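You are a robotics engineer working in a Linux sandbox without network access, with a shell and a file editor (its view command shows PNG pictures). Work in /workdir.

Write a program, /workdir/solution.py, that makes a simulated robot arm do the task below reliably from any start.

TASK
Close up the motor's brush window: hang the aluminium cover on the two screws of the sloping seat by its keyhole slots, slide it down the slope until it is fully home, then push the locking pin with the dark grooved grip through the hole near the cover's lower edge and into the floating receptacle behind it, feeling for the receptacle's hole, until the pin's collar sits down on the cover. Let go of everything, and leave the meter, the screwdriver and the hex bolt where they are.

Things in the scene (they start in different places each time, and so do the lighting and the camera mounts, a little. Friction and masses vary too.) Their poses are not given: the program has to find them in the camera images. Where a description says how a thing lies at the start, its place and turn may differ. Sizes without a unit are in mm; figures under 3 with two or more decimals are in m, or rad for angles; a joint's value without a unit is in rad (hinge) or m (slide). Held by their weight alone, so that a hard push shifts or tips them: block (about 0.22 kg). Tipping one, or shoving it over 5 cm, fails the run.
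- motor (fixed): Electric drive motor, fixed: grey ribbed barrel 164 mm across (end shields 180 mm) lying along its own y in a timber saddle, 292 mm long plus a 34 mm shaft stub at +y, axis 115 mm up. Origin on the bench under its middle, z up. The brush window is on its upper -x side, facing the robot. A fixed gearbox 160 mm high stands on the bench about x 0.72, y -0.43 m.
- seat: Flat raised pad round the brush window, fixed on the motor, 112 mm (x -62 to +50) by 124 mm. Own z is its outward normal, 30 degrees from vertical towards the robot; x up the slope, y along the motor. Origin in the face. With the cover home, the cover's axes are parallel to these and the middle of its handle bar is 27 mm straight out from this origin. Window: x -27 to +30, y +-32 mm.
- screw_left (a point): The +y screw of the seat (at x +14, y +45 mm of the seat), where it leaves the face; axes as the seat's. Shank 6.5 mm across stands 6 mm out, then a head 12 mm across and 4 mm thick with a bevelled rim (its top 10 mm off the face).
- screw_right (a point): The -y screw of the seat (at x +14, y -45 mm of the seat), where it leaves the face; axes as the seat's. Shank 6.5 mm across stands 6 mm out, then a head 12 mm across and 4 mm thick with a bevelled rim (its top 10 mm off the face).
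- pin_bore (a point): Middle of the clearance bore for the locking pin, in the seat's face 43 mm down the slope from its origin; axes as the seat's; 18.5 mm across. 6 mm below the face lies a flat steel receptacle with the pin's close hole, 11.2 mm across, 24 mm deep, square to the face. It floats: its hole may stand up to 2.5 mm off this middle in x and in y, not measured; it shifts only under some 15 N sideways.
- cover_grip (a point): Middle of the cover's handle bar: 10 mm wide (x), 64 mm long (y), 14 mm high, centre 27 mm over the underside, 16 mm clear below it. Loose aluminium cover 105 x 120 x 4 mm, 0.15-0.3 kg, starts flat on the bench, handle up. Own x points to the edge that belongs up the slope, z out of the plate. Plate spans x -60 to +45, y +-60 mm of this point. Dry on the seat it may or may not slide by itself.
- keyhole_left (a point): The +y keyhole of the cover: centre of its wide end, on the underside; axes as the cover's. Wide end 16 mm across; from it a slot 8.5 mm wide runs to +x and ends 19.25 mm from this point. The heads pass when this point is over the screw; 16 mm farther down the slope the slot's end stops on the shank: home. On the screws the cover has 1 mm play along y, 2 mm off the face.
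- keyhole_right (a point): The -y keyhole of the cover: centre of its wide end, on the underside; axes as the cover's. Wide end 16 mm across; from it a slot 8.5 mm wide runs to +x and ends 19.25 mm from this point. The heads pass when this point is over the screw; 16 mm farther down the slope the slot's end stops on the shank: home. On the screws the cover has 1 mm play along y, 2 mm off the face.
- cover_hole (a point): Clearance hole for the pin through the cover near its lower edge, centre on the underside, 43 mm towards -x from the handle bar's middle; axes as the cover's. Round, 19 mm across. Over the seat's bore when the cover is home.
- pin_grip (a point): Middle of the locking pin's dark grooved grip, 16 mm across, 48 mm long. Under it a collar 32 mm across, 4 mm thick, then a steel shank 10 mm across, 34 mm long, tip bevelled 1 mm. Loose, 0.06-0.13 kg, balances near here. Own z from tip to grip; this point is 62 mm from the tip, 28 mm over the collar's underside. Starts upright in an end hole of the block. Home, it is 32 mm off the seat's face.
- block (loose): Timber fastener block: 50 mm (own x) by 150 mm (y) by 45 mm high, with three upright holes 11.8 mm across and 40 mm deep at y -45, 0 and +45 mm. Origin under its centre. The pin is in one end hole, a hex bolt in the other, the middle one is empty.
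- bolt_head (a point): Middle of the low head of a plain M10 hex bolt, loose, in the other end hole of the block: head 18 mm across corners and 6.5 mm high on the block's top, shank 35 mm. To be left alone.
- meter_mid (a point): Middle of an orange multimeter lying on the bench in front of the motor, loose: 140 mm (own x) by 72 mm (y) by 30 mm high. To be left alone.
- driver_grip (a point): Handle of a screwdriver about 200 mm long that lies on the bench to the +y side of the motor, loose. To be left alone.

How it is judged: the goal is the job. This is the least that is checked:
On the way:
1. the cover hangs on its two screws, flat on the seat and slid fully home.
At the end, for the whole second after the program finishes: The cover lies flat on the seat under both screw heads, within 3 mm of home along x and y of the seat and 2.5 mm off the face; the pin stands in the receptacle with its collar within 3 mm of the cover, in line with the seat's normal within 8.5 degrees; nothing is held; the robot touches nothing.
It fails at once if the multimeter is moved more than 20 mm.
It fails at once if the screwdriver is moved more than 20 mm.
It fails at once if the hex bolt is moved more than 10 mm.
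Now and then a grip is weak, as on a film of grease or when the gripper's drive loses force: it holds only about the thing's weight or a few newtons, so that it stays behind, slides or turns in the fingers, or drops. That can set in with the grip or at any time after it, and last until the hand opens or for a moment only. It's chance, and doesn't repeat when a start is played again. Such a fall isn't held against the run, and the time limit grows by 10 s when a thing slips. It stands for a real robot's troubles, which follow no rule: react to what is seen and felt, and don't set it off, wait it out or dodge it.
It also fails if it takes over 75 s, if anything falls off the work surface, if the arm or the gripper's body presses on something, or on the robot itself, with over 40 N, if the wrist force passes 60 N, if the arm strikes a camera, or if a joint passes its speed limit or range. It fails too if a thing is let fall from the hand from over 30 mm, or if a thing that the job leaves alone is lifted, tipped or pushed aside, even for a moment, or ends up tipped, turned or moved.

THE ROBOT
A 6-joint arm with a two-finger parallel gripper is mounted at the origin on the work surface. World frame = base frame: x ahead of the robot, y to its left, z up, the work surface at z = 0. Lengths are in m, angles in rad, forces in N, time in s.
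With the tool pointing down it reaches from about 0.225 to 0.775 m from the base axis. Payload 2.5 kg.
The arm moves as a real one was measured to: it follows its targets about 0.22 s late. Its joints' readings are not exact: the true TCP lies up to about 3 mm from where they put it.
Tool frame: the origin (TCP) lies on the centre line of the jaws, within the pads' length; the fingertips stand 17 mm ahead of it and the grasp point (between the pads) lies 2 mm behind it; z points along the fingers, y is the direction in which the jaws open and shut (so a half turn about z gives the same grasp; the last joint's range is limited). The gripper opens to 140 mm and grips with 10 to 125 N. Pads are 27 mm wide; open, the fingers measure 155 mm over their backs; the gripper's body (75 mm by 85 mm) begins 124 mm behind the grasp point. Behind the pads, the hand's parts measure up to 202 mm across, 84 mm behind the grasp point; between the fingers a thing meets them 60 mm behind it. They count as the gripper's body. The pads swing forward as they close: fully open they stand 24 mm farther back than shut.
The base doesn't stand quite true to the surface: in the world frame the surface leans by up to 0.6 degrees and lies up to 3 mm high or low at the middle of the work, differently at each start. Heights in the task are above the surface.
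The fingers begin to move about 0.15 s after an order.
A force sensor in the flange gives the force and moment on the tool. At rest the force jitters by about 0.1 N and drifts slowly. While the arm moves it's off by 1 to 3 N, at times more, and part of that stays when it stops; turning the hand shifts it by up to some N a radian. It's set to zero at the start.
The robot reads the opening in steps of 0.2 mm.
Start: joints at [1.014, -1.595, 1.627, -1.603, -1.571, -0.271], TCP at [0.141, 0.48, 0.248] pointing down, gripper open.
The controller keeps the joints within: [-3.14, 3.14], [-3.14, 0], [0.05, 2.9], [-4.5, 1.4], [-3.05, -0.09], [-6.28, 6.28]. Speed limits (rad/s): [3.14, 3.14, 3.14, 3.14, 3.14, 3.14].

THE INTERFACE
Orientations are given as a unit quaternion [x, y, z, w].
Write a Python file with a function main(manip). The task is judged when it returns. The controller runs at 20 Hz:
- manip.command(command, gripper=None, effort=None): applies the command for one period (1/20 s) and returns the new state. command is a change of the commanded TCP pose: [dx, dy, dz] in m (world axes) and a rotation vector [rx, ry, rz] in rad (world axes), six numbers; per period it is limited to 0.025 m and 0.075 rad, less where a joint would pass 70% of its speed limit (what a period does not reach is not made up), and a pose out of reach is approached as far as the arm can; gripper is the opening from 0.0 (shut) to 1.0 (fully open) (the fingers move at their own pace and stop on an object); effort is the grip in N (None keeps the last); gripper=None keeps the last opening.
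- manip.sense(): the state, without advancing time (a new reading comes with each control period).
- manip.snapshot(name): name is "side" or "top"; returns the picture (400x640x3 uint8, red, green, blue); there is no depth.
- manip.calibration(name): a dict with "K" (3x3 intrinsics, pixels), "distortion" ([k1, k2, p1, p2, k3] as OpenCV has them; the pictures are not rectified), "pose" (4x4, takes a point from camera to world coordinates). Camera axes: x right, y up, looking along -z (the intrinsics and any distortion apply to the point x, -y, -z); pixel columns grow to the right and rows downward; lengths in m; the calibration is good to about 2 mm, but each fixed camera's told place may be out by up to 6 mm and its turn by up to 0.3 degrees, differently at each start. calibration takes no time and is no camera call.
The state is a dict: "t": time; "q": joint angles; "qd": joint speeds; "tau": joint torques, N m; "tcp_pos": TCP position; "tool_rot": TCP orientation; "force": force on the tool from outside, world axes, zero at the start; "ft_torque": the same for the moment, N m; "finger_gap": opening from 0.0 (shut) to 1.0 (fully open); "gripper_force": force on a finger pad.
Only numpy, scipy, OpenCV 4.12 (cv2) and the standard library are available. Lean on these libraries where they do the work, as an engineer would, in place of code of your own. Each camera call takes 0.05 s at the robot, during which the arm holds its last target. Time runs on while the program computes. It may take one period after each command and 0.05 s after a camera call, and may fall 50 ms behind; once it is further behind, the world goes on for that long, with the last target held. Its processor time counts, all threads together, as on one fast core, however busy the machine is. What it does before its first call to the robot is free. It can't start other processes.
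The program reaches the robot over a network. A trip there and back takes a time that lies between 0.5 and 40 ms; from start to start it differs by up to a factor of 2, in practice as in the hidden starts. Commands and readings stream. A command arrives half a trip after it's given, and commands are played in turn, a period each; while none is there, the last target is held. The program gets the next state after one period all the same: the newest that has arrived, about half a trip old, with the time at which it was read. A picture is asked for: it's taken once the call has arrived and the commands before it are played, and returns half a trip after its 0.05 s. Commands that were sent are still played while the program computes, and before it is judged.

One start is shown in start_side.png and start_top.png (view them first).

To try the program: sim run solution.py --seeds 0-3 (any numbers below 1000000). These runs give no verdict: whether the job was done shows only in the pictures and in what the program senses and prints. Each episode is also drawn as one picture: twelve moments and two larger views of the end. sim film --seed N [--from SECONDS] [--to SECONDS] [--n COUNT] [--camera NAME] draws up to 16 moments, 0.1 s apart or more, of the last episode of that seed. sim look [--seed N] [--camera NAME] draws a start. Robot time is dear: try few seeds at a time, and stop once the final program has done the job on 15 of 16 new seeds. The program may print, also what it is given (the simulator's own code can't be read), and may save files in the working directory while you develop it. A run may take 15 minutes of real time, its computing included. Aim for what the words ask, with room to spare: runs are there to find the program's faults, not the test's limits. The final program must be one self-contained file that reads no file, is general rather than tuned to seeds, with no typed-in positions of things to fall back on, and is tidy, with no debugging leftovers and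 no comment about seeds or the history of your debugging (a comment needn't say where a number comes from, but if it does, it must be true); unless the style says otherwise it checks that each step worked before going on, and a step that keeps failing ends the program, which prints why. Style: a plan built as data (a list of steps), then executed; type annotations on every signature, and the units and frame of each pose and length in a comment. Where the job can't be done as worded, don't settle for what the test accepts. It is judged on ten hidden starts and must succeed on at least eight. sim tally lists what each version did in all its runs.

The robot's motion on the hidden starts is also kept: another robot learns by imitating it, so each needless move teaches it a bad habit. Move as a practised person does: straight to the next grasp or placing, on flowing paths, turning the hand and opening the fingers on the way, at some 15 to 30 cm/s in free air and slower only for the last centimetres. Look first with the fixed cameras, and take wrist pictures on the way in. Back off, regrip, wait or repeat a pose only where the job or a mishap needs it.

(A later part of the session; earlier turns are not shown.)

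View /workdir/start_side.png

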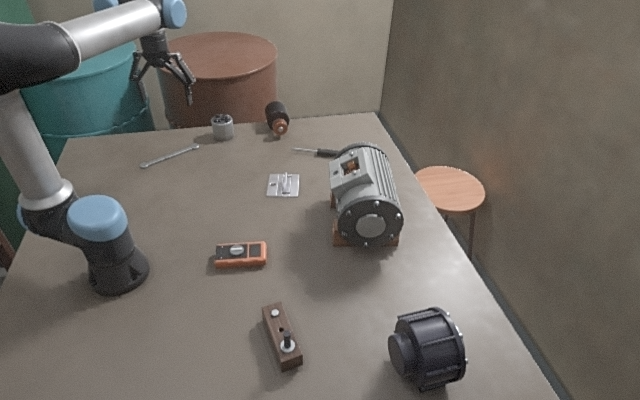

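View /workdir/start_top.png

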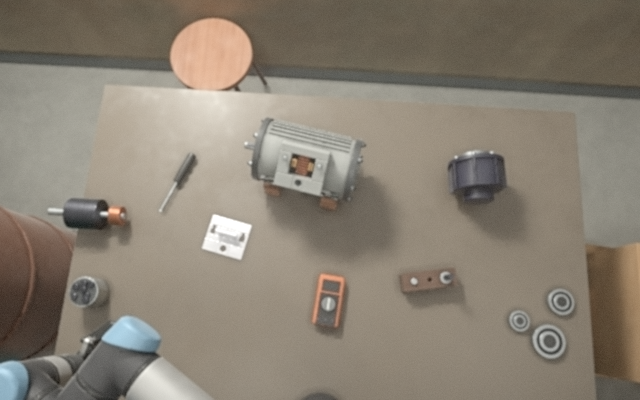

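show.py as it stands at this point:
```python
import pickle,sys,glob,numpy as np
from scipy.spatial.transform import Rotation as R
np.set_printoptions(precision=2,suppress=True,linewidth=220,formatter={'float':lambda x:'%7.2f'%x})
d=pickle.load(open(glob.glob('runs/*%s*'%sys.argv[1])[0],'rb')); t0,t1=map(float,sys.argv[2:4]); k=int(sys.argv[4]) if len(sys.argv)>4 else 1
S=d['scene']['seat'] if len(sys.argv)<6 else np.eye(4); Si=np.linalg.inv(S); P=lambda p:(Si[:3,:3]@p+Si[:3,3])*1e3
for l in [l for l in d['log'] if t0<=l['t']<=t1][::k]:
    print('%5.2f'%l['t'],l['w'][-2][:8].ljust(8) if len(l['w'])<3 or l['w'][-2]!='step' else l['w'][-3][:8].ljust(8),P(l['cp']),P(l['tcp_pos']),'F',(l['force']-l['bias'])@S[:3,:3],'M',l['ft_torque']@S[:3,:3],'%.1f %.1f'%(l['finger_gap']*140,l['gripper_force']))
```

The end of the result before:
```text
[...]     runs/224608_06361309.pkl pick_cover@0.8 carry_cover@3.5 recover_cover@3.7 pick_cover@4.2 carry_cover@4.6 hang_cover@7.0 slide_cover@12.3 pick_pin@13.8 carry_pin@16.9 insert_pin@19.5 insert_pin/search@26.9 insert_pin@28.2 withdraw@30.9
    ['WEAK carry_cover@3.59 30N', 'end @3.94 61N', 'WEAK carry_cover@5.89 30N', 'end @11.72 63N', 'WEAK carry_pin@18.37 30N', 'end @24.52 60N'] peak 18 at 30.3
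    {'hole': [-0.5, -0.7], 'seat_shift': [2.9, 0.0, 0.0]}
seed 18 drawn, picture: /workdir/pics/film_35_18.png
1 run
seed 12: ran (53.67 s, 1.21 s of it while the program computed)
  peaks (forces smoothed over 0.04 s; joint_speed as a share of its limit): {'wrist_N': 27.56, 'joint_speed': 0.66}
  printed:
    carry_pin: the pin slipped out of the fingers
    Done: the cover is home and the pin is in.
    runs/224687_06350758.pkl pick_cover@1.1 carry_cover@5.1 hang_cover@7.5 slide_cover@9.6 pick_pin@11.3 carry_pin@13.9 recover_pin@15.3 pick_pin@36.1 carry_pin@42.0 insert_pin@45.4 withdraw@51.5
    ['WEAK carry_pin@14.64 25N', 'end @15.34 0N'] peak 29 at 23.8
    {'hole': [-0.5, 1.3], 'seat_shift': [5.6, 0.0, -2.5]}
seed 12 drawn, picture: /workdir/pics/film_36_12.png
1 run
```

```bash
cd /workdir; python3 show.py 224687 48 51.6 3; python3 show.py 224687 14.3 15.4 2 w;  python3 show.py 224608 23.9 27 3
```

View /workdir/pics/film_36_12.png

```bash
cd /workdir; sed -n '/^# -* the arm/,$p' solution.py
```

```text
48.04 press    [ -37.89  -10.70   61.36] [ -37.95  -10.70   63.88] F [   0.06   -0.07   -0.03] M [  -1.70    0.44    0.94] 11.5 60.0
48.19 press    [ -37.89  -10.70   59.71] [ -37.95  -10.70   62.23] F [   0.36   -0.26    0.57] M [  -1.70    0.46    0.95] 11.5 60.0
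48.34 press    [ -37.89  -10.70   58.06] [ -37.95  -10.70   60.58] F [   0.12   -0.01   -0.05] M [  -1.69    0.44    0.93] 11.5 60.0
48.49 press    [ -37.89  -10.70   59.23] [ -37.79  -10.66   59.21] F [   1.99   -0.39   -0.35] M [  -1.84    0.17    0.53] 11.5 60.0
48.64 press    [ -37.79  -10.70   57.58] [ -37.68  -10.77   58.91] F [   2.09   -0.26    0.70] M [  -1.70    0.11    0.43] 11.5 60.0
48.79 press    [ -37.67  -10.70   55.93] [ -37.63  -10.76   58.13] F [   2.19   -0.25    0.67] M [  -1.64    0.14    0.46] 11.5 60.1
48.94 press    [ -37.58  -10.70   54.28] [ -37.56  -10.75   56.74] F [   1.16   -0.26    1.23] M [  -1.66    0.19    0.51] 11.5 60.1
49.09 press    [ -37.54  -10.70   52.63] [ -37.51  -10.74   55.16] F [   1.57   -0.01    0.27] M [  -1.66    0.22    0.57] 11.5 60.1
49.24 press    [ -37.47  -10.70   50.98] [ -37.46  -10.73   53.53] F [   1.64    0.17    0.57] M [  -1.66    0.25    0.61] 11.5 60.0
49.39 press    [ -37.41  -10.70   49.33] [ -37.43  -10.73   51.87] F [   1.57    0.35    0.44] M [  -1.67    0.28    0.66] 11.5 60.0
49.54 press    [ -37.37  -10.70   47.68] [ -37.39  -10.72   50.22] F [   0.92    0.34   -0.12] M [  -1.66    0.29    0.70] 11.5 60.0
49.69 press    [ -37.37  -10.70   46.03] [ -37.37  -10.72   48.57] F [   0.81   -0.15    0.53] M [  -1.68    0.33    0.75] 11.5 60.0
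49.84 press    [ -37.35  -10.70   44.38] [ -37.36  -10.71   46.92] F [   0.83    0.00    0.32] M [  -1.68    0.35    0.79] 11.5 60.0
49.99 press    [ -37.34  -10.70   42.73] [ -37.35  -10.72   45.27] F [   0.71   -0.52    0.37] M [  -1.65    0.34    0.81] 11.5 60.0
50.14 press    [ -37.34  -10.70   41.08] [ -37.35  -10.72   43.61] F [   0.09    0.00   -0.25] M [  -1.67    0.33    0.78] 11.5 60.0
50.29 press    [ -37.34  -10.70   39.43] [ -37.34  -10.71   41.96] F [   0.72    0.18   -0.00] M [  -1.68    0.36    0.80] 11.5 60.0
50.44 press    [ -37.34  -10.70   37.78] [ -37.35  -10.71   40.31] F [   0.63    0.23    0.39] M [  -1.70    0.37    0.81] 11.5 60.0
50.59 press    [ -37.33  -10.70   36.13] [ -37.34  -10.71   38.66] F [   0.93   -0.35   -0.10] M [  -1.67    0.36    0.84] 11.5 60.0
50.74 press    [ -37.33  -10.70   34.48] [ -37.35  -10.71   37.01] F [   0.42   -0.43    0.26] M [  -1.67    0.38    0.85] 11.5 60.0
50.89 press    [ -37.35  -10.77   35.73] [ -37.22  -10.54   36.11] F [  -2.88   -4.99   29.47] M [   6.36    0.83    1.91] 11.5 61.4
51.04 press    [ -37.51  -11.04   35.69] [ -37.20  -10.61   36.21] F [  -2.34   -2.80   21.98] M [   4.47    0.71    1.65] 11.5 61.0
51.19 insert_p [ -37.25  -10.65   36.25] [ -37.26  -10.66   36.27] F [  -1.02    0.02   17.87] M [   3.64    0.49    1.22] 11.5 60.6
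51.34 release  [ -37.25  -10.65   36.25] [ -37.27  -10.58   36.38] F [  -0.50    0.30   11.29] M [   1.71    0.46    1.09] 11.5 60.4
51.49 fly      [ -37.25  -10.65   37.75] [ -37.28  -10.69   36.18] F [   0.56   -0.08    0.96] M [  -1.52    0.39    0.83] 35.8 0.0
14.34 fly      [ 487.79  246.17  142.64] [ 487.77  246.26   96.85] F [  -1.21   -0.39    0.47] M [   0.04    0.14    0.02] 13.3 58.4
14.44 fly      [ 487.91  244.19  170.56] [ 488.05  246.27  114.51] F [  -0.66    0.02    0.06] M [   0.03   -0.03    0.03] 13.3 58.4
14.54 fly      [ 488.23  239.28  198.11] [ 488.60  245.78  137.25] F [  -0.53    0.79    0.40] M [   0.03   -0.08    0.01] 13.3 58.4
14.64 fly      [ 488.85  231.09  224.85] [ 489.06  243.69  162.80] F [  -0.38    1.32    1.41] M [   0.07    0.01    0.02] 14.7 24.8
14.74 fly      [ 489.88  219.30  250.20] [ 489.53  239.18  189.34] F [  -0.05    1.43    1.68] M [   0.07    0.07    0.01] 15.5 7.4
14.84 fly      [ 491.48  203.72  273.37] [ 490.17  231.73  215.69] F [  -0.72    0.90    2.05] M [   0.11    0.16    0.02] 15.5 7.2
14.94 fly      [ 493.83  184.45  293.49] [ 491.11  220.87  240.89] F [  -0.33   -0.17    1.07] M [   0.14    0.30    0.04] 15.5 7.2
15.04 fly      [ 497.17  161.85  309.61] [ 492.73  206.43  264.32] F [  -3.08    0.77    0.72] M [   0.25    0.78    0.04] 27.7 0.0
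15.14 fly      [ 501.78  136.66  320.79] [ 495.06  188.43  284.88] F [  -1.98    1.44    2.52] M [   0.13    0.53    0.02] 28.1 0.0
15.24 fly      [ 508.01  109.95  326.07] [ 498.30  167.19  301.68] F [  -1.03    1.00    2.14] M [   0.15    0.68    0.02] 9.8 0.0
15.34 release  [ 511.87   96.50  326.17] [ 502.70  143.39  313.80] F [  -1.63    1.22    1.89] M [   0.12    0.78   -0.01] 0.0 0.0
23.92 press    [ -40.53   -0.71   60.99] [ -40.65   -0.71   63.46] F [   0.11   -0.30    0.07] M [   0.03    1.06    0.04] 13.5 30.0
24.07 press    [ -40.53   -0.71   59.34] [ -40.66   -0.71   61.80] F [   0.20   -0.53    0.07] M [   0.03    1.06    0.06] 13.5 30.0
24.22 press    [ -40.53   -0.71   57.69] [ -40.65   -0.71   60.16] F [   0.35   -0.12   -0.22] M [   0.04    1.06    0.04] 13.5 30.0
24.37 press    [ -40.53   -0.71   56.04] [ -40.66   -0.71   58.51] F [  -0.08   -0.31    1.83] M [   0.03    1.14    0.05] 13.5 30.0
24.52 release  [ -40.45   -0.70   58.18] [ -40.01   -0.65   57.75] F [  -3.88   -0.06   19.75] M [  -0.08    2.58    0.02] 13.5 60.3
24.67 release  [ -40.45   -0.70   58.18] [ -40.13   -0.66   57.99] F [   0.06   -0.14    0.69] M [   0.03    0.94    0.05] 19.4 0.0
24.82 close    [ -40.45   -0.70   58.18] [ -40.48   -0.69   57.98] F [   0.47   -0.49    0.55] M [   0.04    1.00    0.06] 22.9 0.1
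24.97 close    [ -40.45   -0.70   58.18] [ -40.36   -0.69   58.24] F [   0.71   -0.19    2.13] M [   0.02    1.07    0.06] 13.5 59.6
25.12 press    [ -40.45   -0.70   56.53] [ -40.35   -0.68   58.18] F [   0.25    0.01    4.00] M [   0.01    1.24    0.04] 13.5 59.7
25.27 press    [ -40.47   -0.70   57.42] [ -40.15   -0.65   57.91] F [  -1.43    0.05   10.67] M [  -0.03    1.89    0.03] 13.5 60.4
25.42 press    [ -40.53   -0.70   57.43] [ -40.13   -0.65   57.93] F [  -1.79    0.36   10.34] M [  -0.02    1.88    0.03] 13.5 60.3
25.57 shove    [ -40.03   -0.70   58.44] [ -40.15   -0.65   57.94] F [  -1.30    0.23   10.29] M [  -0.02    1.81    0.03] 13.5 60.3
25.72 shove    [ -38.38   -0.70   58.44] [ -40.05   -0.66   58.15] F [  -0.28    0.41    5.06] M [   0.00    1.44    0.03] 13.5 59.8
25.87 shove    [ -36.73   -0.70   58.44] [ -39.12   -0.69   58.28] F [   0.42    0.18    1.19] M [   0.03    1.14    0.04] 13.5 59.4
26.02 shove    [ -35.08   -0.70   58.44] [ -37.69   -0.69   58.32] F [   0.24    0.09    0.00] M [   0.04    1.07    0.04] 13.5 59.3
26.17 shove    [ -33.43   -0.70   58.44] [ -36.08   -0.69   58.36] F [  -0.49    0.07    0.56] M [   0.03    1.09    0.04] 13.5 59.3
26.32 settle   [ -40.14   -0.70   57.94] [ -35.87   -0.60   58.28] F [   0.48    0.40    2.12] M [   0.23    1.00    0.04] 13.5 59.5
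26.47 settle   [ -40.14   -0.70   57.94] [ -38.38   -0.69   58.19] F [   0.86   -0.24    2.14] M [   0.03    0.86    0.05] 13.5 59.6
26.62 settle   [ -40.14   -0.70   57.94] [ -39.44   -0.69   58.18] F [   0.10   -0.53    3.07] M [   0.02    0.81    0.04] 13.5 59.6
26.77 press    [ -40.14   -0.70   57.68] [ -39.74   -0.69   58.18] F [   0.46   -0.28    3.33] M [   0.02    0.78    0.05] 13.5 59.6
26.92 search   [ -40.79   -0.99   57.65] [ -39.78   -0.69   58.12] F [   0.28    0.15    4.58] M [   0.01    0.87    0.04] 13.5 59.7
```

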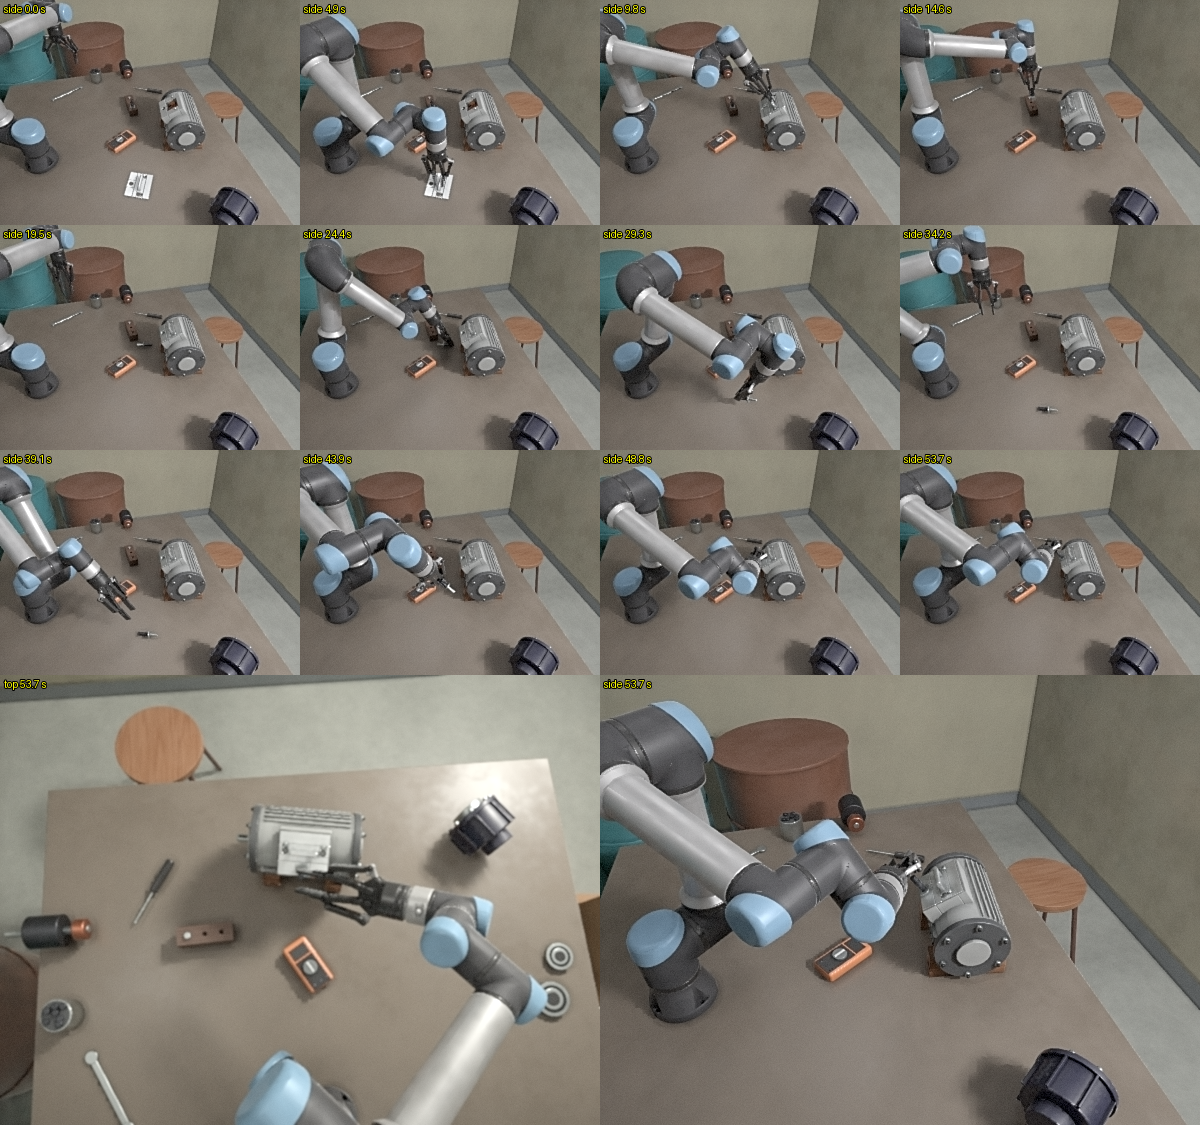

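```text
# ---------------------------------------------------------------- the arm

CRUISE = 0.28           # m/s in free air
ACCELERATION = 0.6      # m/s^2
TURN_RATE = 0.8         # rad/s, mean
LAG = 0.22              # s
JAW_SPAN = 140 * MM     # gap when fully open
JAW_READY = 45 * MM     # gap on the way to a grasp
GRIP = 60.0             # N
BUMP = 25.0             # N, ends a move through free air
TOUCH = 3.0             # N, counts as contact
CREEP = 0.011           # m/s where contact is expected
LEAN = 0.5 * MM         # target's lead over a blocked TCP; the arm answers with some 10 N
YIELD = 0.025 * MM      # sideways give, per N and period
LIFT_OFF = 25 * MM      # lifted less than this, a thing can be put straight back


class Arm:
    """Streams TCP targets; `target` (m) and `aim` are the commanded pose in the world."""

    def __init__(self, manip: Any) -> None:
        self.manip = manip
        self.state = manip.sense()
        self.target = self.position.copy()
        self.aim = Rotation.from_quat(self.state["tool_rot"])
        self.start = self.frame()
        self.forces: deque[Array] = deque([self.state["force"]], maxlen=4)
        self.bias = np.zeros(3)
        self.held: str | None = None
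        self.width = 0.0                # m, of the held thing between the jaws
        self.grasped_at = self.target   # m, world
        self.slipped = False            # the held thing may have moved in the fingers

    @property
    def position(self) -> Array:
        """Measured TCP position (m, world)."""
        return np.asarray(self.state["tcp_pos"])

    @property
    def force(self) -> Array:
        """Force on the tool (N, world) since the last tare."""
        return self.state["force"] - self.bias

    @property
    def gap(self) -> float:
        """Opening of the jaws (m)."""
        return self.state["finger_gap"] * JAW_SPAN

    @property
    def weak(self) -> bool:
        """Whether the pads press on the held thing with less than was ordered."""
        return self.held is not None and self.state["gripper_force"] < 0.88 * GRIP

    def frame(self) -> Array:
        """The tool's newest measured pose in the world."""
        state = self.manip.sense()
        return pose(state["tcp_pos"], Rotation.from_quat(state["tool_rot"]).as_rotvec())

    def tare(self) -> None:
        self.bias = np.mean(self.forces, 0)

    def step(self, target: Array | None = None, aim: Rotation | None = None, gap: float | None = None) -> None:
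        """One period towards a TCP position (m, world), an orientation (world) and a jaw gap (m)."""
        move = np.zeros(3) if target is None else target - self.target
        move *= min(1, 0.024 / max(np.linalg.norm(move), 1e-9))
        aim = self.aim if aim is None else aim
        self.state = self.manip.command(np.r_[move, (aim * self.aim.inv()).as_rotvec()],
                                        None if gap is None else gap / JAW_SPAN, GRIP)
        self.target, self.aim = self.target + move, aim
        self.forces.append(self.state["force"])
        self.slipped |= self.weak
        if self.held and self.gap < 3 * MM:
            lost, self.held = self.held, None
            raise StepFailed(f"the {lost} slipped out of the fingers")

    def halt(self) -> None:
        """Take the target back to where the TCP is."""
        here = self.position.copy()
        while np.linalg.norm(here - self.target) > 1e-6:
            self.step(here)

    def settle(self, within: float) -> None:
        """Let the arm catch up to `within` (m) of its target."""
        for _ in range(14):
            if np.linalg.norm(self.position - self.target) < within:
                return
            self.step()

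    def fly(self, goal: Array, via: Sequence[Array] = (), lead: Array | None = None,
            gap: float | None = None, end_speed: float = 0.0) -> None:
        """Go to the tool pose `goal`: straight by `lead`, then along a Bezier curve drawn by `via` (m, world).

        The hand turns, and the jaws go to `gap` (m), along the curve. With a thing that may stick out
        of the fingers the move ends 20 mm short."""
        start = self.target if lead is None else self.target + lead
        curve = BPoly(np.array([start, *via, goal[:3, 3]])[:, None], [0, 1])
        path = np.vstack([self.target, curve(np.linspace(0, 1, 120))])
        run = np.r_[0, np.cumsum(np.linalg.norm(np.diff(path, axis=0), axis=1) + 1e-9)]
        first_aim, turn = self.aim, (turn_of(goal) * self.aim.inv()).as_rotvec()
        turning = 0.8 * (run[-1] - run[1])
        cruise = min(CRUISE, TURN_RATE * turning / max(np.linalg.norm(turn), 1e-9))
        done, speed, end = 0.0, 0.0, run[-1]
        while done < end:
            braking = np.sqrt(end_speed ** 2 + 2 * ACCELERATION * (end - done)) - ACCELERATION * PERIOD / 2
            speed = max(min(speed + ACCELERATION * PERIOD, cruise, braking), 0.005)
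            done = min(done + speed * PERIOD, end)
            share = np.clip((done - run[1]) / turning, 0, 1)
            self.step(np.array([np.interp(done, run, axis) for axis in path.T]),
                      Rotation.from_rotvec(turn * share ** 2 * (3 - 2 * share)) * first_aim,
                      gap if done > run[1] else None)
            if np.linalg.norm(self.state["force"]) > BUMP:
                self.halt()
                raise StepFailed("the hand bumped into something")
            if self.weak and np.linalg.norm(self.position - self.grasped_at) < LIFT_OFF:
                self.halt()
                raise StepFailed(f"the grip on the {self.held} is weak")
            if self.held and self.slipped:
                end, end_speed = run[-1] - 20 * MM, 0.0

    def close(self, name: str, width: float) -> None:
        """Close on a thing `width` (m) across and check that it is there."""
        for period in range(25):
            before = self.gap
            self.step(gap=0.0)
            if period > 3 and abs(before - self.gap) < 0.5 * MM and self.gap < width + 4 * MM:
                break
        if not width - 5 * MM < self.gap < width + 4 * MM:
            raise StepFailed(f"the jaws stopped at {self.gap / MM:.0f} mm, not on the {name}")
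        self.held, self.width = name, width

    def grasp(self, name: str, width: float) -> None:
        """Close on a thing `width` (m) across as the hand arrives."""
        self.settle(6 * MM)
        self.close(name, width)
        self.grasped_at, self.slipped = self.target, False

    def regrip(self) -> None:
        """Open a little and close again on the held thing, which has to be resting on something."""
        name = self.held
        self.release(self.width + 7 * MM)
        self.close(name, self.width)

    def release(self, gap: float) -> None:
        """Open the jaws to `gap` (m)."""
        self.held, enough = None, (self.gap + gap) / 2 - 1 * MM
        for _ in range(20):
            self.step(gap=gap)
            if self.gap > enough:
                return
        raise StepFailed("the jaws do not open")


class Feeler:
    """Contact moves. Positions (m) and forces (N) are the TCP's, in `frame`, whose z leaves the work."""

    def __init__(self, arm: Arm, frame: Array, regrips: int = 2) -> None:
        self.arm, self.frame, self.inverse = arm, frame, np.linalg.inv(frame)
        self.regrips = regrips
        self.resting = False    # the held thing has touched down

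    @property
    def position(self) -> Array:
        return place(self.inverse, self.arm.position)

    @property
    def target(self) -> Array:
        return place(self.inverse, self.arm.target)

    @property
    def force(self) -> Array:
        return self.arm.force @ self.frame[:3, :3]

    def step(self, target: Array) -> None:
        """One period towards `target`; a weak grip is renewed once the thing has touched down."""
        self.resting |= bool(self.force[2] > TOUCH)
        if self.arm.weak and self.resting and self.regrips:
            self.regrips -= 1
            self.arm.halt()
            self.arm.regrip()
        else:
            self.arm.step(place(self.frame, target))

    def give(self) -> Array:
        """The sideways move that eases the sideways force in this period."""
        sideways = self.force * (1, 1, 0)
        return YIELD * (sideways - np.clip(sideways, -0.8, 0.8))

    def press(self, floor: float, seated: float = np.inf, fast: float = CREEP,
              slow: Sequence[tuple[float, float]] = (), over: Array | None = None) -> bool:
        """Go down, giving way sideways. True if blocked above z = `floor`.

        The speed is `fast` (m/s) except in the `slow` ranges of z. The TCP first drifts `over` a point
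        (x, y). Blocked above z = `seated`, it leans on for as long as a bevel may be guiding the part."""
        drift = np.zeros(3) if over is None else np.r_[over - self.target[:2], 0]
        leaning: list[float] = []
        for _ in range(400):
            nudge = np.clip(drift, -1 * MM, 1 * MM)
            drift -= nudge
            target, height = self.target + self.give() + nudge, self.position[2]
            if self.force[2] > TOUCH:
                target[2] = height - LEAN
                leaning.append(height)
                patience = 3 if height < seated else 14 if np.hypot(*self.force[:2]) > 1.5 else 6
                if len(leaning) > patience and leaning[-1 - patience] - height < 0.02 * MM * patience:
                    return True
            elif height < floor:
                return False
            else:
                careful = any(target[2] < high and height > low for low, high in slow)
                target[2] -= PERIOD * (CREEP if careful else fast)
            self.step(target)
        raise StepFailed("the push neither ends nor gets on")

    def search(self, pitch: float, radius: float, speed: float, drop: float) -> bool:
        """Rub along a spiral from here, at `speed` (m/s), until the part dips and goes in by `drop`."""
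        centre, level, angle = self.position[:2], self.position[2], 3.0
        while (reach := pitch * angle / (2 * np.pi)) < radius:
            angle += speed * PERIOD / np.hypot(reach, pitch / 3)
            here = self.position
            pull = centre + reach * np.array([np.cos(angle), np.sin(angle)]) - here[:2]
            lead = 1 * MM if np.hypot(*self.force[:2]) > 7 else 1 * MM + LAG * speed
            pull *= min(1, lead / max(np.linalg.norm(pull), 1e-9))
            level = max(level, here[2] - 0.1 * MM)
            self.step(np.r_[here[:2] + pull, level - LEAN])
            if self.position[2] < level - 0.3 * MM:
                self.step(np.r_[self.position[:2], self.target[2]])
                if not self.press(level - drop, seated=-np.inf):
                    return True
                level = self.position[2]
        return False

    def shove(self, way: int, limit: float, level: float, force: float, slow_from: float) -> bool:
        """Move along x (`way` is 1 or -1) at z = `level`. True if stopped by `force` (N) before x = `limit`.

        The move slows down when the target passes x = `slow_from`."""
        stalled: list[float] = []
        for _ in range(150):
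            target, x = self.target + self.give() * (0, 1, 0), self.position[0]
            target[2] = level
            if -way * self.force[0] > force:
                target[0] = x + way * 0.25 * MM * force
                stalled.append(x)
                if len(stalled) > 3 and way * (x - stalled[-4]) < 0.15 * MM:
                    return True
            elif way * (x - limit) > 0:
                return False
            else:
                target[0] += way * PERIOD * (CREEP if way * (target[0] - slow_from) > 0 else 0.03)
            self.step(target)
        raise StepFailed("the slide neither ends nor gets on")

    def captive(self) -> bool:
        """Whether the held part is stopped both ways along x, as it is in a close hole."""
        x, _, z = self.position
        stopped = (self.shove(1, x + 4 * MM, z + 0.5 * MM, 5, -np.inf)
                   and self.shove(-1, self.position[0] - 5.5 * MM, z + 0.5 * MM, 5, np.inf))
        self.step(np.array([x, self.target[1], z]))
        self.arm.settle(0.6 * MM)
        return stopped

    def lift(self, height: float, over: Array) -> bool:
        """Go back `over` a point (x, y) and up to z = `height`. False if the part is caught."""
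        self.resting = False
        self.arm.halt()
        for target in np.linspace(self.target + 0.5 * MM * UP, np.r_[over, self.target[2] + 0.5 * MM], 30):
            if np.linalg.norm(self.force) > 15:
                break
            self.step(target)
        while self.target[2] < height:
            if self.force[2] < -8:
                self.arm.halt()
                return False
            self.arm.step(place(self.frame, self.target + self.give() + 1.5 * CREEP * PERIOD * UP))
        return True


# ---------------------------------------------------------------- the job

COVER_HOVER = 25 * MM           # the cover's underside over the face, for the look at it
PIN_HOVER = PIN_SHANK + 22 * MM     # the pin over its home, where the descent begins
FROM_GRIP_END = np.radians(65)  # tool to a fallen pin's axis, fit for inserting it
FROM_TIP_END = np.radians(125)  # the same, for moving it away from the motor


@dataclass
class Job:
    """What the steps share."""
    arm: Arm
    top: Camera
    side: Camera
    scene: Scene = field(init=False)
    first_picture: Array = field(init=False)
    cover_grip: Array = field(init=False)   # tool pose in the cover's frame
    cover_home: Array = field(init=False)   # world pose: seat axes, at the TCP's place with the cover home
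    pin: Array = field(init=False)          # world pose of the loose pin, origin under its collar
    pin_grip: Array = field(init=False)     # tool pose in the pin's frame
    pin_home: Array = field(init=False)     # world pose: seat axes, at the TCP's place with the pin home
    hole: Array = field(init=False)         # m, seat x and y: first try for the receptacle's hole
    seat_shift: Array = field(init=False)   # m, seat frame: the seat as felt, less the seat as seen
    sure_of_depth: bool = True              # the seat's height was felt through a grip that had not slipped


def survey(job: Job) -> None:
    """Find the cover, the block and the seat."""
    job.first_picture = job.top.shoot(2)
    job.scene = fit_scene(job.top, job.side, [job.first_picture, job.side.shoot(2)])
    job.hole = receptacle_guess(job.top, job.first_picture, job.scene.seat)
    job.pin = job.scene.block @ pose((0, 45 * MM, BLOCK_TOP))
    yaw = np.arctan2(job.scene.seat[1, 0], job.scene.seat[0, 0])
    job.pin[:3, :3] = on_bench(job.scene.bench, np.array([0, 0, yaw]))[:3, :3]


def reach(arm: Arm, goal: Array, way_in: Array = UP) -> None:
    """Bring the open hand to the tool pose `goal`, from the direction `way_in` (world)."""
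    point = goal[:3, 3]
    if np.linalg.norm((point - arm.target)[:2]) < 15 * MM:
        arm.fly(goal)
    else:
        arm.fly(goal, [(arm.target + point) / 2 + 0.08 * UP, point + 0.17 * way_in], gap=JAW_READY)


def touch_down(arm: Arm, point: Array) -> None:
    """Go down to the bench, which is expected when the TCP is at `point` (m, world)."""
    arm.settle(2 * MM)
    arm.tare()
    if not Feeler(arm, pose(point), regrips=0).press(-15 * MM):
        raise StepFailed("no bench was felt")


def pick_cover(job: Job) -> None:
    """Take the cover by its handle."""
    arm, cover = job.arm, job.scene.cover
    goal = cover @ hand_pose(COVER_HOLD * UP)
    goal = least_turn(arm.aim, [goal, goal @ HALF_TURN])
    job.cover_grip = np.linalg.inv(cover) @ goal
    job.cover_home = job.scene.seat @ pose(COVER_HOLD * UP)
    reach(arm, goal)
    arm.grasp("cover", 10 * MM)


def carry_cover(job: Job) -> None:
    """Bring the keyholes over the screws."""
    arm, seat = job.arm, job.scene.seat
    goal = seat @ pose((SLIDE, 0, COVER_HOVER)) @ job.cover_grip
    arm.fly(goal, [arm.target + 0.26 * UP, goal[:3, 3] + 0.12 * seat[:3, 2]], 0.02 * UP)


def hang_cover(job: Job) -> None:
    """See how the cover sits in the hand, and lower it over the screws' heads onto the face."""
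    arm = job.arm
    arm.settle(2.5 * MM)
    doubt = np.array([3, 3, 6] if arm.slipped else [3, 2, 3]) * MM
    error = held_cover_error(job.top, job.side, lambda: arm.frame() @ np.linalg.inv(job.cover_grip), doubt)
    job.cover_home = job.scene.seat @ pose(COVER_HOLD * UP - error)
    feel, keyholes = Feeler(arm, job.cover_home), np.array([SLIDE, 0])
    arm.tare()
    heads = [(-np.inf, np.inf if arm.slipped else 14 * MM)]
    job.sure_of_depth &= not arm.slipped
    arm.slipped = False
    if not feel.press(-20 * MM, 5 * MM, 0.04, heads, keyholes):
        raise StepFailed("no seat was felt under the cover")
    # After a fresh slip the height does not tell the heads from the face; the slide's end stop will.
    if feel.position[2] > 5 * MM and not arm.slipped:
        if not feel.search(3.5 * MM, 8 * MM, 0.014, 3 * MM):
            if job.sure_of_depth:
                raise StepFailed("the keyholes did not find the screws")
            feel.lift(-np.inf, keyholes)
        feel.press(-20 * MM)


def slide_cover(job: Job) -> None:
    """Slide the cover down the slope until the slots' ends stop it, and let go."""
    arm = job.arm
    feel = Feeler(arm, job.cover_home)
    feel.resting = True
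    level = feel.position[2]
    if not feel.shove(-1, -9 * MM, level + 0.2 * MM, 7, 4 * MM):
        raise StepFailed("the cover slid on without meeting the screws")
    if feel.position[0] > 7 * MM:
        raise StepFailed("the cover stuck short of home")
    # The arm and the pads spring back by this much when the push ends.
    home = np.r_[feel.position[:2] + (0.8 * MM, 0), level]
    job.sure_of_depth &= not arm.slipped
    felt = place(np.linalg.inv(job.scene.seat), place(job.cover_home, home)) - COVER_HOLD * UP
    job.seat_shift = felt * (1, 0, job.sure_of_depth)
    feel.step(home + (-0.5 * MM, 0, 0.6 * MM))
    arm.release(40 * MM)


def fallen_grip(tilt: float) -> Array:
    """Tool pose in a fallen pin's frame, at `tilt` (rad) to the pin, with the pads' corners near the bench."""
    return hand_pose((0, -12 * MM, 33 * MM), tilt)


def take_pin(job: Job, grip: Array, from_bench: bool) -> None:
    """Grasp the pin with the tool at the pose `grip` in the pin's frame."""
    arm, seat = job.arm, job.scene.seat
    # The cameras are off by about as much here as they were at the seat.
    pin = pose(job.seat_shift[0] * np.cross(seat[:3, 1], UP)) @ job.pin
    goal = least_turn(arm.aim, [pin @ grip, pin @ grip @ HALF_TURN])
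    job.pin_grip = np.linalg.inv(pin) @ goal
    if from_bench:
        job.sure_of_depth = False
        reach(arm, pose(12 * MM * UP) @ goal, -goal[:3, 2])
        touch_down(arm, goal[:3, 3])
        arm.step(arm.position + 2 * MM * UP)
    elif np.linalg.norm(arm.target - seat[:3, 3]) < 0.1:
        out = seat[:3, 2]
        arm.fly(goal, [arm.target + 0.10 * out, goal[:3, 3] + 0.26 * UP], 0.03 * out, JAW_READY)
    else:
        reach(arm, goal)
    arm.grasp("pin", 16 * MM)


def pick_pin(job: Job) -> None:
    """Take the pin by its grip, with the jaws as they will stand on the seat."""
    fallen = job.pin[2, 2] < 0.5
    take_pin(job, fallen_grip(FROM_GRIP_END) if fallen else hand_pose(PIN_HOLD * UP), fallen)


def carry_pin(job: Job) -> None:
    """Draw the pin straight up, and bring it in line with the bore."""
    arm, seat = job.arm, job.scene.seat
    bore = seat @ pose(job.seat_shift + (BORE_X, 0, PLATE))
    home = least_turn(arm.aim, [bore @ job.pin_grip, bore @ HALF_TURN @ job.pin_grip])
    job.pin_home = pose(home[:3, 3] - seat[:3, 3]) @ seat
    goal = pose(seat[:3, :3] @ np.r_[job.hole, PIN_HOVER]) @ home
    arm.fly(goal, [arm.target + 0.27 * UP, goal[:3, 3] + 0.12 * seat[:3, 2]], 0.06 * UP, end_speed=0.04)


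def insert_pin(job: Job) -> None:
    """Feel for the receptacle's hole, push until the collar sits on the cover, and let go."""
    arm = job.arm
    feel = Feeler(arm, job.pin_home)
    arm.tare()
    for floor in (PIN_SHANK + 6 * MM, -20 * MM, -20 * MM, -20 * MM, -20 * MM):
        sure = job.sure_of_depth and not arm.slipped
        slow = [(16 * MM, 29 * MM), (-np.inf, 5 * MM)] if sure else [(-np.inf, np.inf)]
        if not feel.press(floor, 11 * MM, 0.035, slow, job.hole if floor > 0 else None):
            if floor < 0:
                raise StepFailed("nothing was felt under the pin")
            arm.tare()
            continue
        if job.sure_of_depth and not arm.slipped:
            home = feel.position[2] < 11 * MM
        else:
            # The height alone no longer tells the collar on the cover from the tip on the receptacle.
            home = feel.position[2] < 5 * MM or feel.captive()
            feel.press(-20 * MM)
        if home:
            feel.step(feel.position)
            arm.release(36 * MM)
            return
        if not feel.search(2.2 * MM, 7.5 * MM, 0.011, 2 * MM):
            raise StepFailed("the pin did not find the receptacle's hole")
    raise StepFailed("the pin sticks")


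def withdraw(job: Job) -> None:
    """Draw the hand off the pin, and see that the pin has stayed."""
    arm, seat = job.arm, job.scene.seat
    arm.fly(pose(arm.target + 0.08 * seat[:3, 2], arm.aim.as_rotvec()))
    arm.settle(8 * MM)
    if not pin_on_seat(job.side, seat):
        raise StepFailed("the pin is not to be seen on the seat")


# ---------------------------------------------------------------- recoveries
# Each puts a mishap right as far as it has to, and returns the step to go on with.

Action = Callable[[Job], None]


def stand_clear(arm: Arm) -> None:
    """Take the empty hand back to its start, out of the cameras' way."""
    if np.linalg.norm(arm.target - arm.start[:3, 3]) < 1 * MM:
        return
    arm.release(JAW_READY)
    back = -arm.aim.apply(UP)
    arm.fly(arm.start, [arm.target + 0.06 * back + 0.15 * UP, arm.start[:3, 3] + 0.1 * UP], 0.05 * back)
    arm.settle(2 * MM)


def put_back(arm: Arm) -> bool:
    """If the hand is still just over its last grasp, set down what it holds and open it."""
    away = arm.position - arm.grasped_at
    if np.hypot(*away[:2]) > 10 * MM or away[2] > (2 if arm.held else 1) * LIFT_OFF:
        return False
    if arm.held:
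        arm.step()
        arm.settle(1.5 * MM)
        arm.tare()
        Feeler(arm, pose(arm.grasped_at), regrips=0).press(1.5 * MM, fast=0.02, over=np.zeros(2))
    arm.release(30 * MM)
    arm.grasped_at = np.full(3, np.inf)
    return True


def regain_on_seat(arm: Arm, spot: Array, name: str, width: float) -> bool:
    """Try to take a thing (`width` in m) that slid out over the seat, with the TCP at the origin of `spot`."""
    feel = Feeler(arm, spot)
    if np.hypot(*feel.position[:2]) > 20 * MM or feel.position[2] > 45 * MM:
        return False
    arm.release(36 * MM)
    arm.tare()
    feel.press(2 * MM, over=np.zeros(2))
    try:
        arm.grasp(name, width)
    except StepFailed:
        return False
    arm.slipped = True
    return True


def find_pin(job: Job) -> None:
    """Look for the pin, in the block or on the bench."""
    stand_clear(job.arm)
    picture = job.top.shoot(2)
    if not pin_in_block(job.top, picture, job.scene.block):
        job.pin = pin_on_bench(job.top, picture, job.first_picture, job.scene)


def room_for_hand(tool: Array, seat: Array) -> bool:
    """Whether the hand and wrist, at the pose `tool`, stay clear of the motor and its seat."""
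    # Half thickness, half width and place along the tool's z (mm) of sections from fingertips to wrist.
    sections = np.array([(14, 32, 15), (16, 50, -45), (20, 80, -85), (38, 45, -125), (42, 42, -200), (70, 70, -300)])
    signs = np.array([(x, y, 1) for x in (-1, 0, 1) for y in (-1, 0, 1)])
    motor = seat @ pose(-108 * MM * UP)
    points = place(np.linalg.inv(motor) @ tool, (sections[:, None] * signs).reshape(-1, 3) * MM)
    x, y, z = points.T / MM
    in_barrel = (np.hypot(x, z) < 98) & (abs(y) < 160)
    in_seat = (abs(x) < 70) & (abs(y) < 70) & (abs(z - 70) < 50)
    return not np.any(in_barrel | in_seat)


def move_pin_aside(job: Job) -> None:
    """Lay a pin that fell by the motor where the cover lay, with its grip towards the robot."""
    arm, grip = job.arm, fallen_grip(FROM_TIP_END)
    if not room_for_hand(job.pin @ grip, job.scene.seat):
        raise StepFailed("the pin lies too close to the motor for the hand")
    take_pin(job, grip, from_bench=True)
    free = job.scene.cover[:3, 3]
    yaw = np.arctan2(free[1], free[0]) + np.pi - np.arctan2(job.pin[1, 2], job.pin[0, 2])
    goal = pose(np.r_[free[:2], arm.target[2] + 12 * MM], (Rotation.from_rotvec(yaw * UP) * arm.aim).as_rotvec())
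    back = -arm.aim.apply(UP)
    arm.fly(goal, [arm.target + 0.2 * back, goal[:3, 3] + 0.2 * UP], 0.1 * back)
    touch_down(arm, goal[:3, 3] - 12 * MM * UP)
    arm.step(arm.position + 1 * MM * UP)
    arm.release(JAW_READY)


def recover_cover(job: Job) -> Action:
    arm, keyholes = job.arm, np.array([SLIDE, 0])
    if put_back(arm):
        return pick_cover
    if arm.held:
        feel = Feeler(arm, job.cover_home)
        if np.linalg.norm(feel.position) > 0.06:
            raise StepFailed("the way to the seat is blocked")
        if feel.lift(COVER_HOVER, keyholes):
            return hang_cover
        feel.press(-20 * MM)
        return slide_cover
    if regain_on_seat(arm, job.cover_home @ pose((SLIDE / 2, 0, 0)), "cover", 10 * MM):
        Feeler(arm, job.cover_home).press(-20 * MM)
        return slide_cover
    stand_clear(arm)
    job.scene.cover = refit_cover(job.top, job.top.shoot(2), job.scene.bench)
    return pick_cover


def recover_pin(job: Job) -> Action:
    arm = job.arm
    if put_back(arm):
        return pick_pin
    if arm.held:
        feel = Feeler(arm, job.pin_home)
        if np.linalg.norm(feel.position) > 0.1:
            raise StepFailed("the way to the seat is blocked")
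        job.hole = -job.hole
        feel.lift(PIN_SHANK + 12 * MM, feel.position[:2])
        return insert_pin
    if hasattr(job, "pin_home") and regain_on_seat(arm, job.pin_home @ pose(15 * MM * UP), "pin", 16 * MM):
        job.hole = Feeler(arm, job.pin_home).target[:2]
        return insert_pin
    find_pin(job)
    if job.pin[2, 2] < 0.5 and not room_for_hand(job.pin @ fallen_grip(FROM_GRIP_END), job.scene.seat):
        move_pin_aside(job)
        find_pin(job)
    return pick_pin


def look_again(job: Job) -> Action:
    return survey


# ---------------------------------------------------------------- the plan

@dataclass(frozen=True)
class Step:
    action: Action
    recover: Callable[[Job], Action]
    tries: int


PLAN = [
    Step(survey, look_again, 2),
    Step(pick_cover, recover_cover, 3),
    Step(carry_cover, recover_cover, 5),
    Step(hang_cover, recover_cover, 3),
    Step(slide_cover, recover_cover, 3),
    Step(pick_pin, recover_pin, 3),
    Step(carry_pin, recover_pin, 5),
    Step(insert_pin, recover_pin, 3),
    Step(withdraw, recover_pin, 2),
]


def execute(plan: list[Step], job: Job) -> None:
    """Run the steps in turn; after a failure, recover and go on from the step that the recovery names."""
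    actions = [step.action for step in plan]
    failures = [0] * len(plan)
    index, recovering = 0, False
    while index < len(plan):
        step = plan[index]
        try:
            if recovering:
                index, recovering = actions.index(step.recover(job)), False
            else:
                step.action(job)
                index += 1
        except StepFailed as why:
            failures[index] += 1
            recovering = True
            print(f"{step.action.__name__}: {why}")
            if failures[index] >= step.tries:
                print(f"Giving up: {step.action.__name__} keeps failing.")
                return
    print("Done: the cover is home and the pin is in.")


def main(manip: Any) -> None:
    execute(PLAN, Job(Arm(manip), Camera(manip, "top"), Camera(manip, "side")))
```

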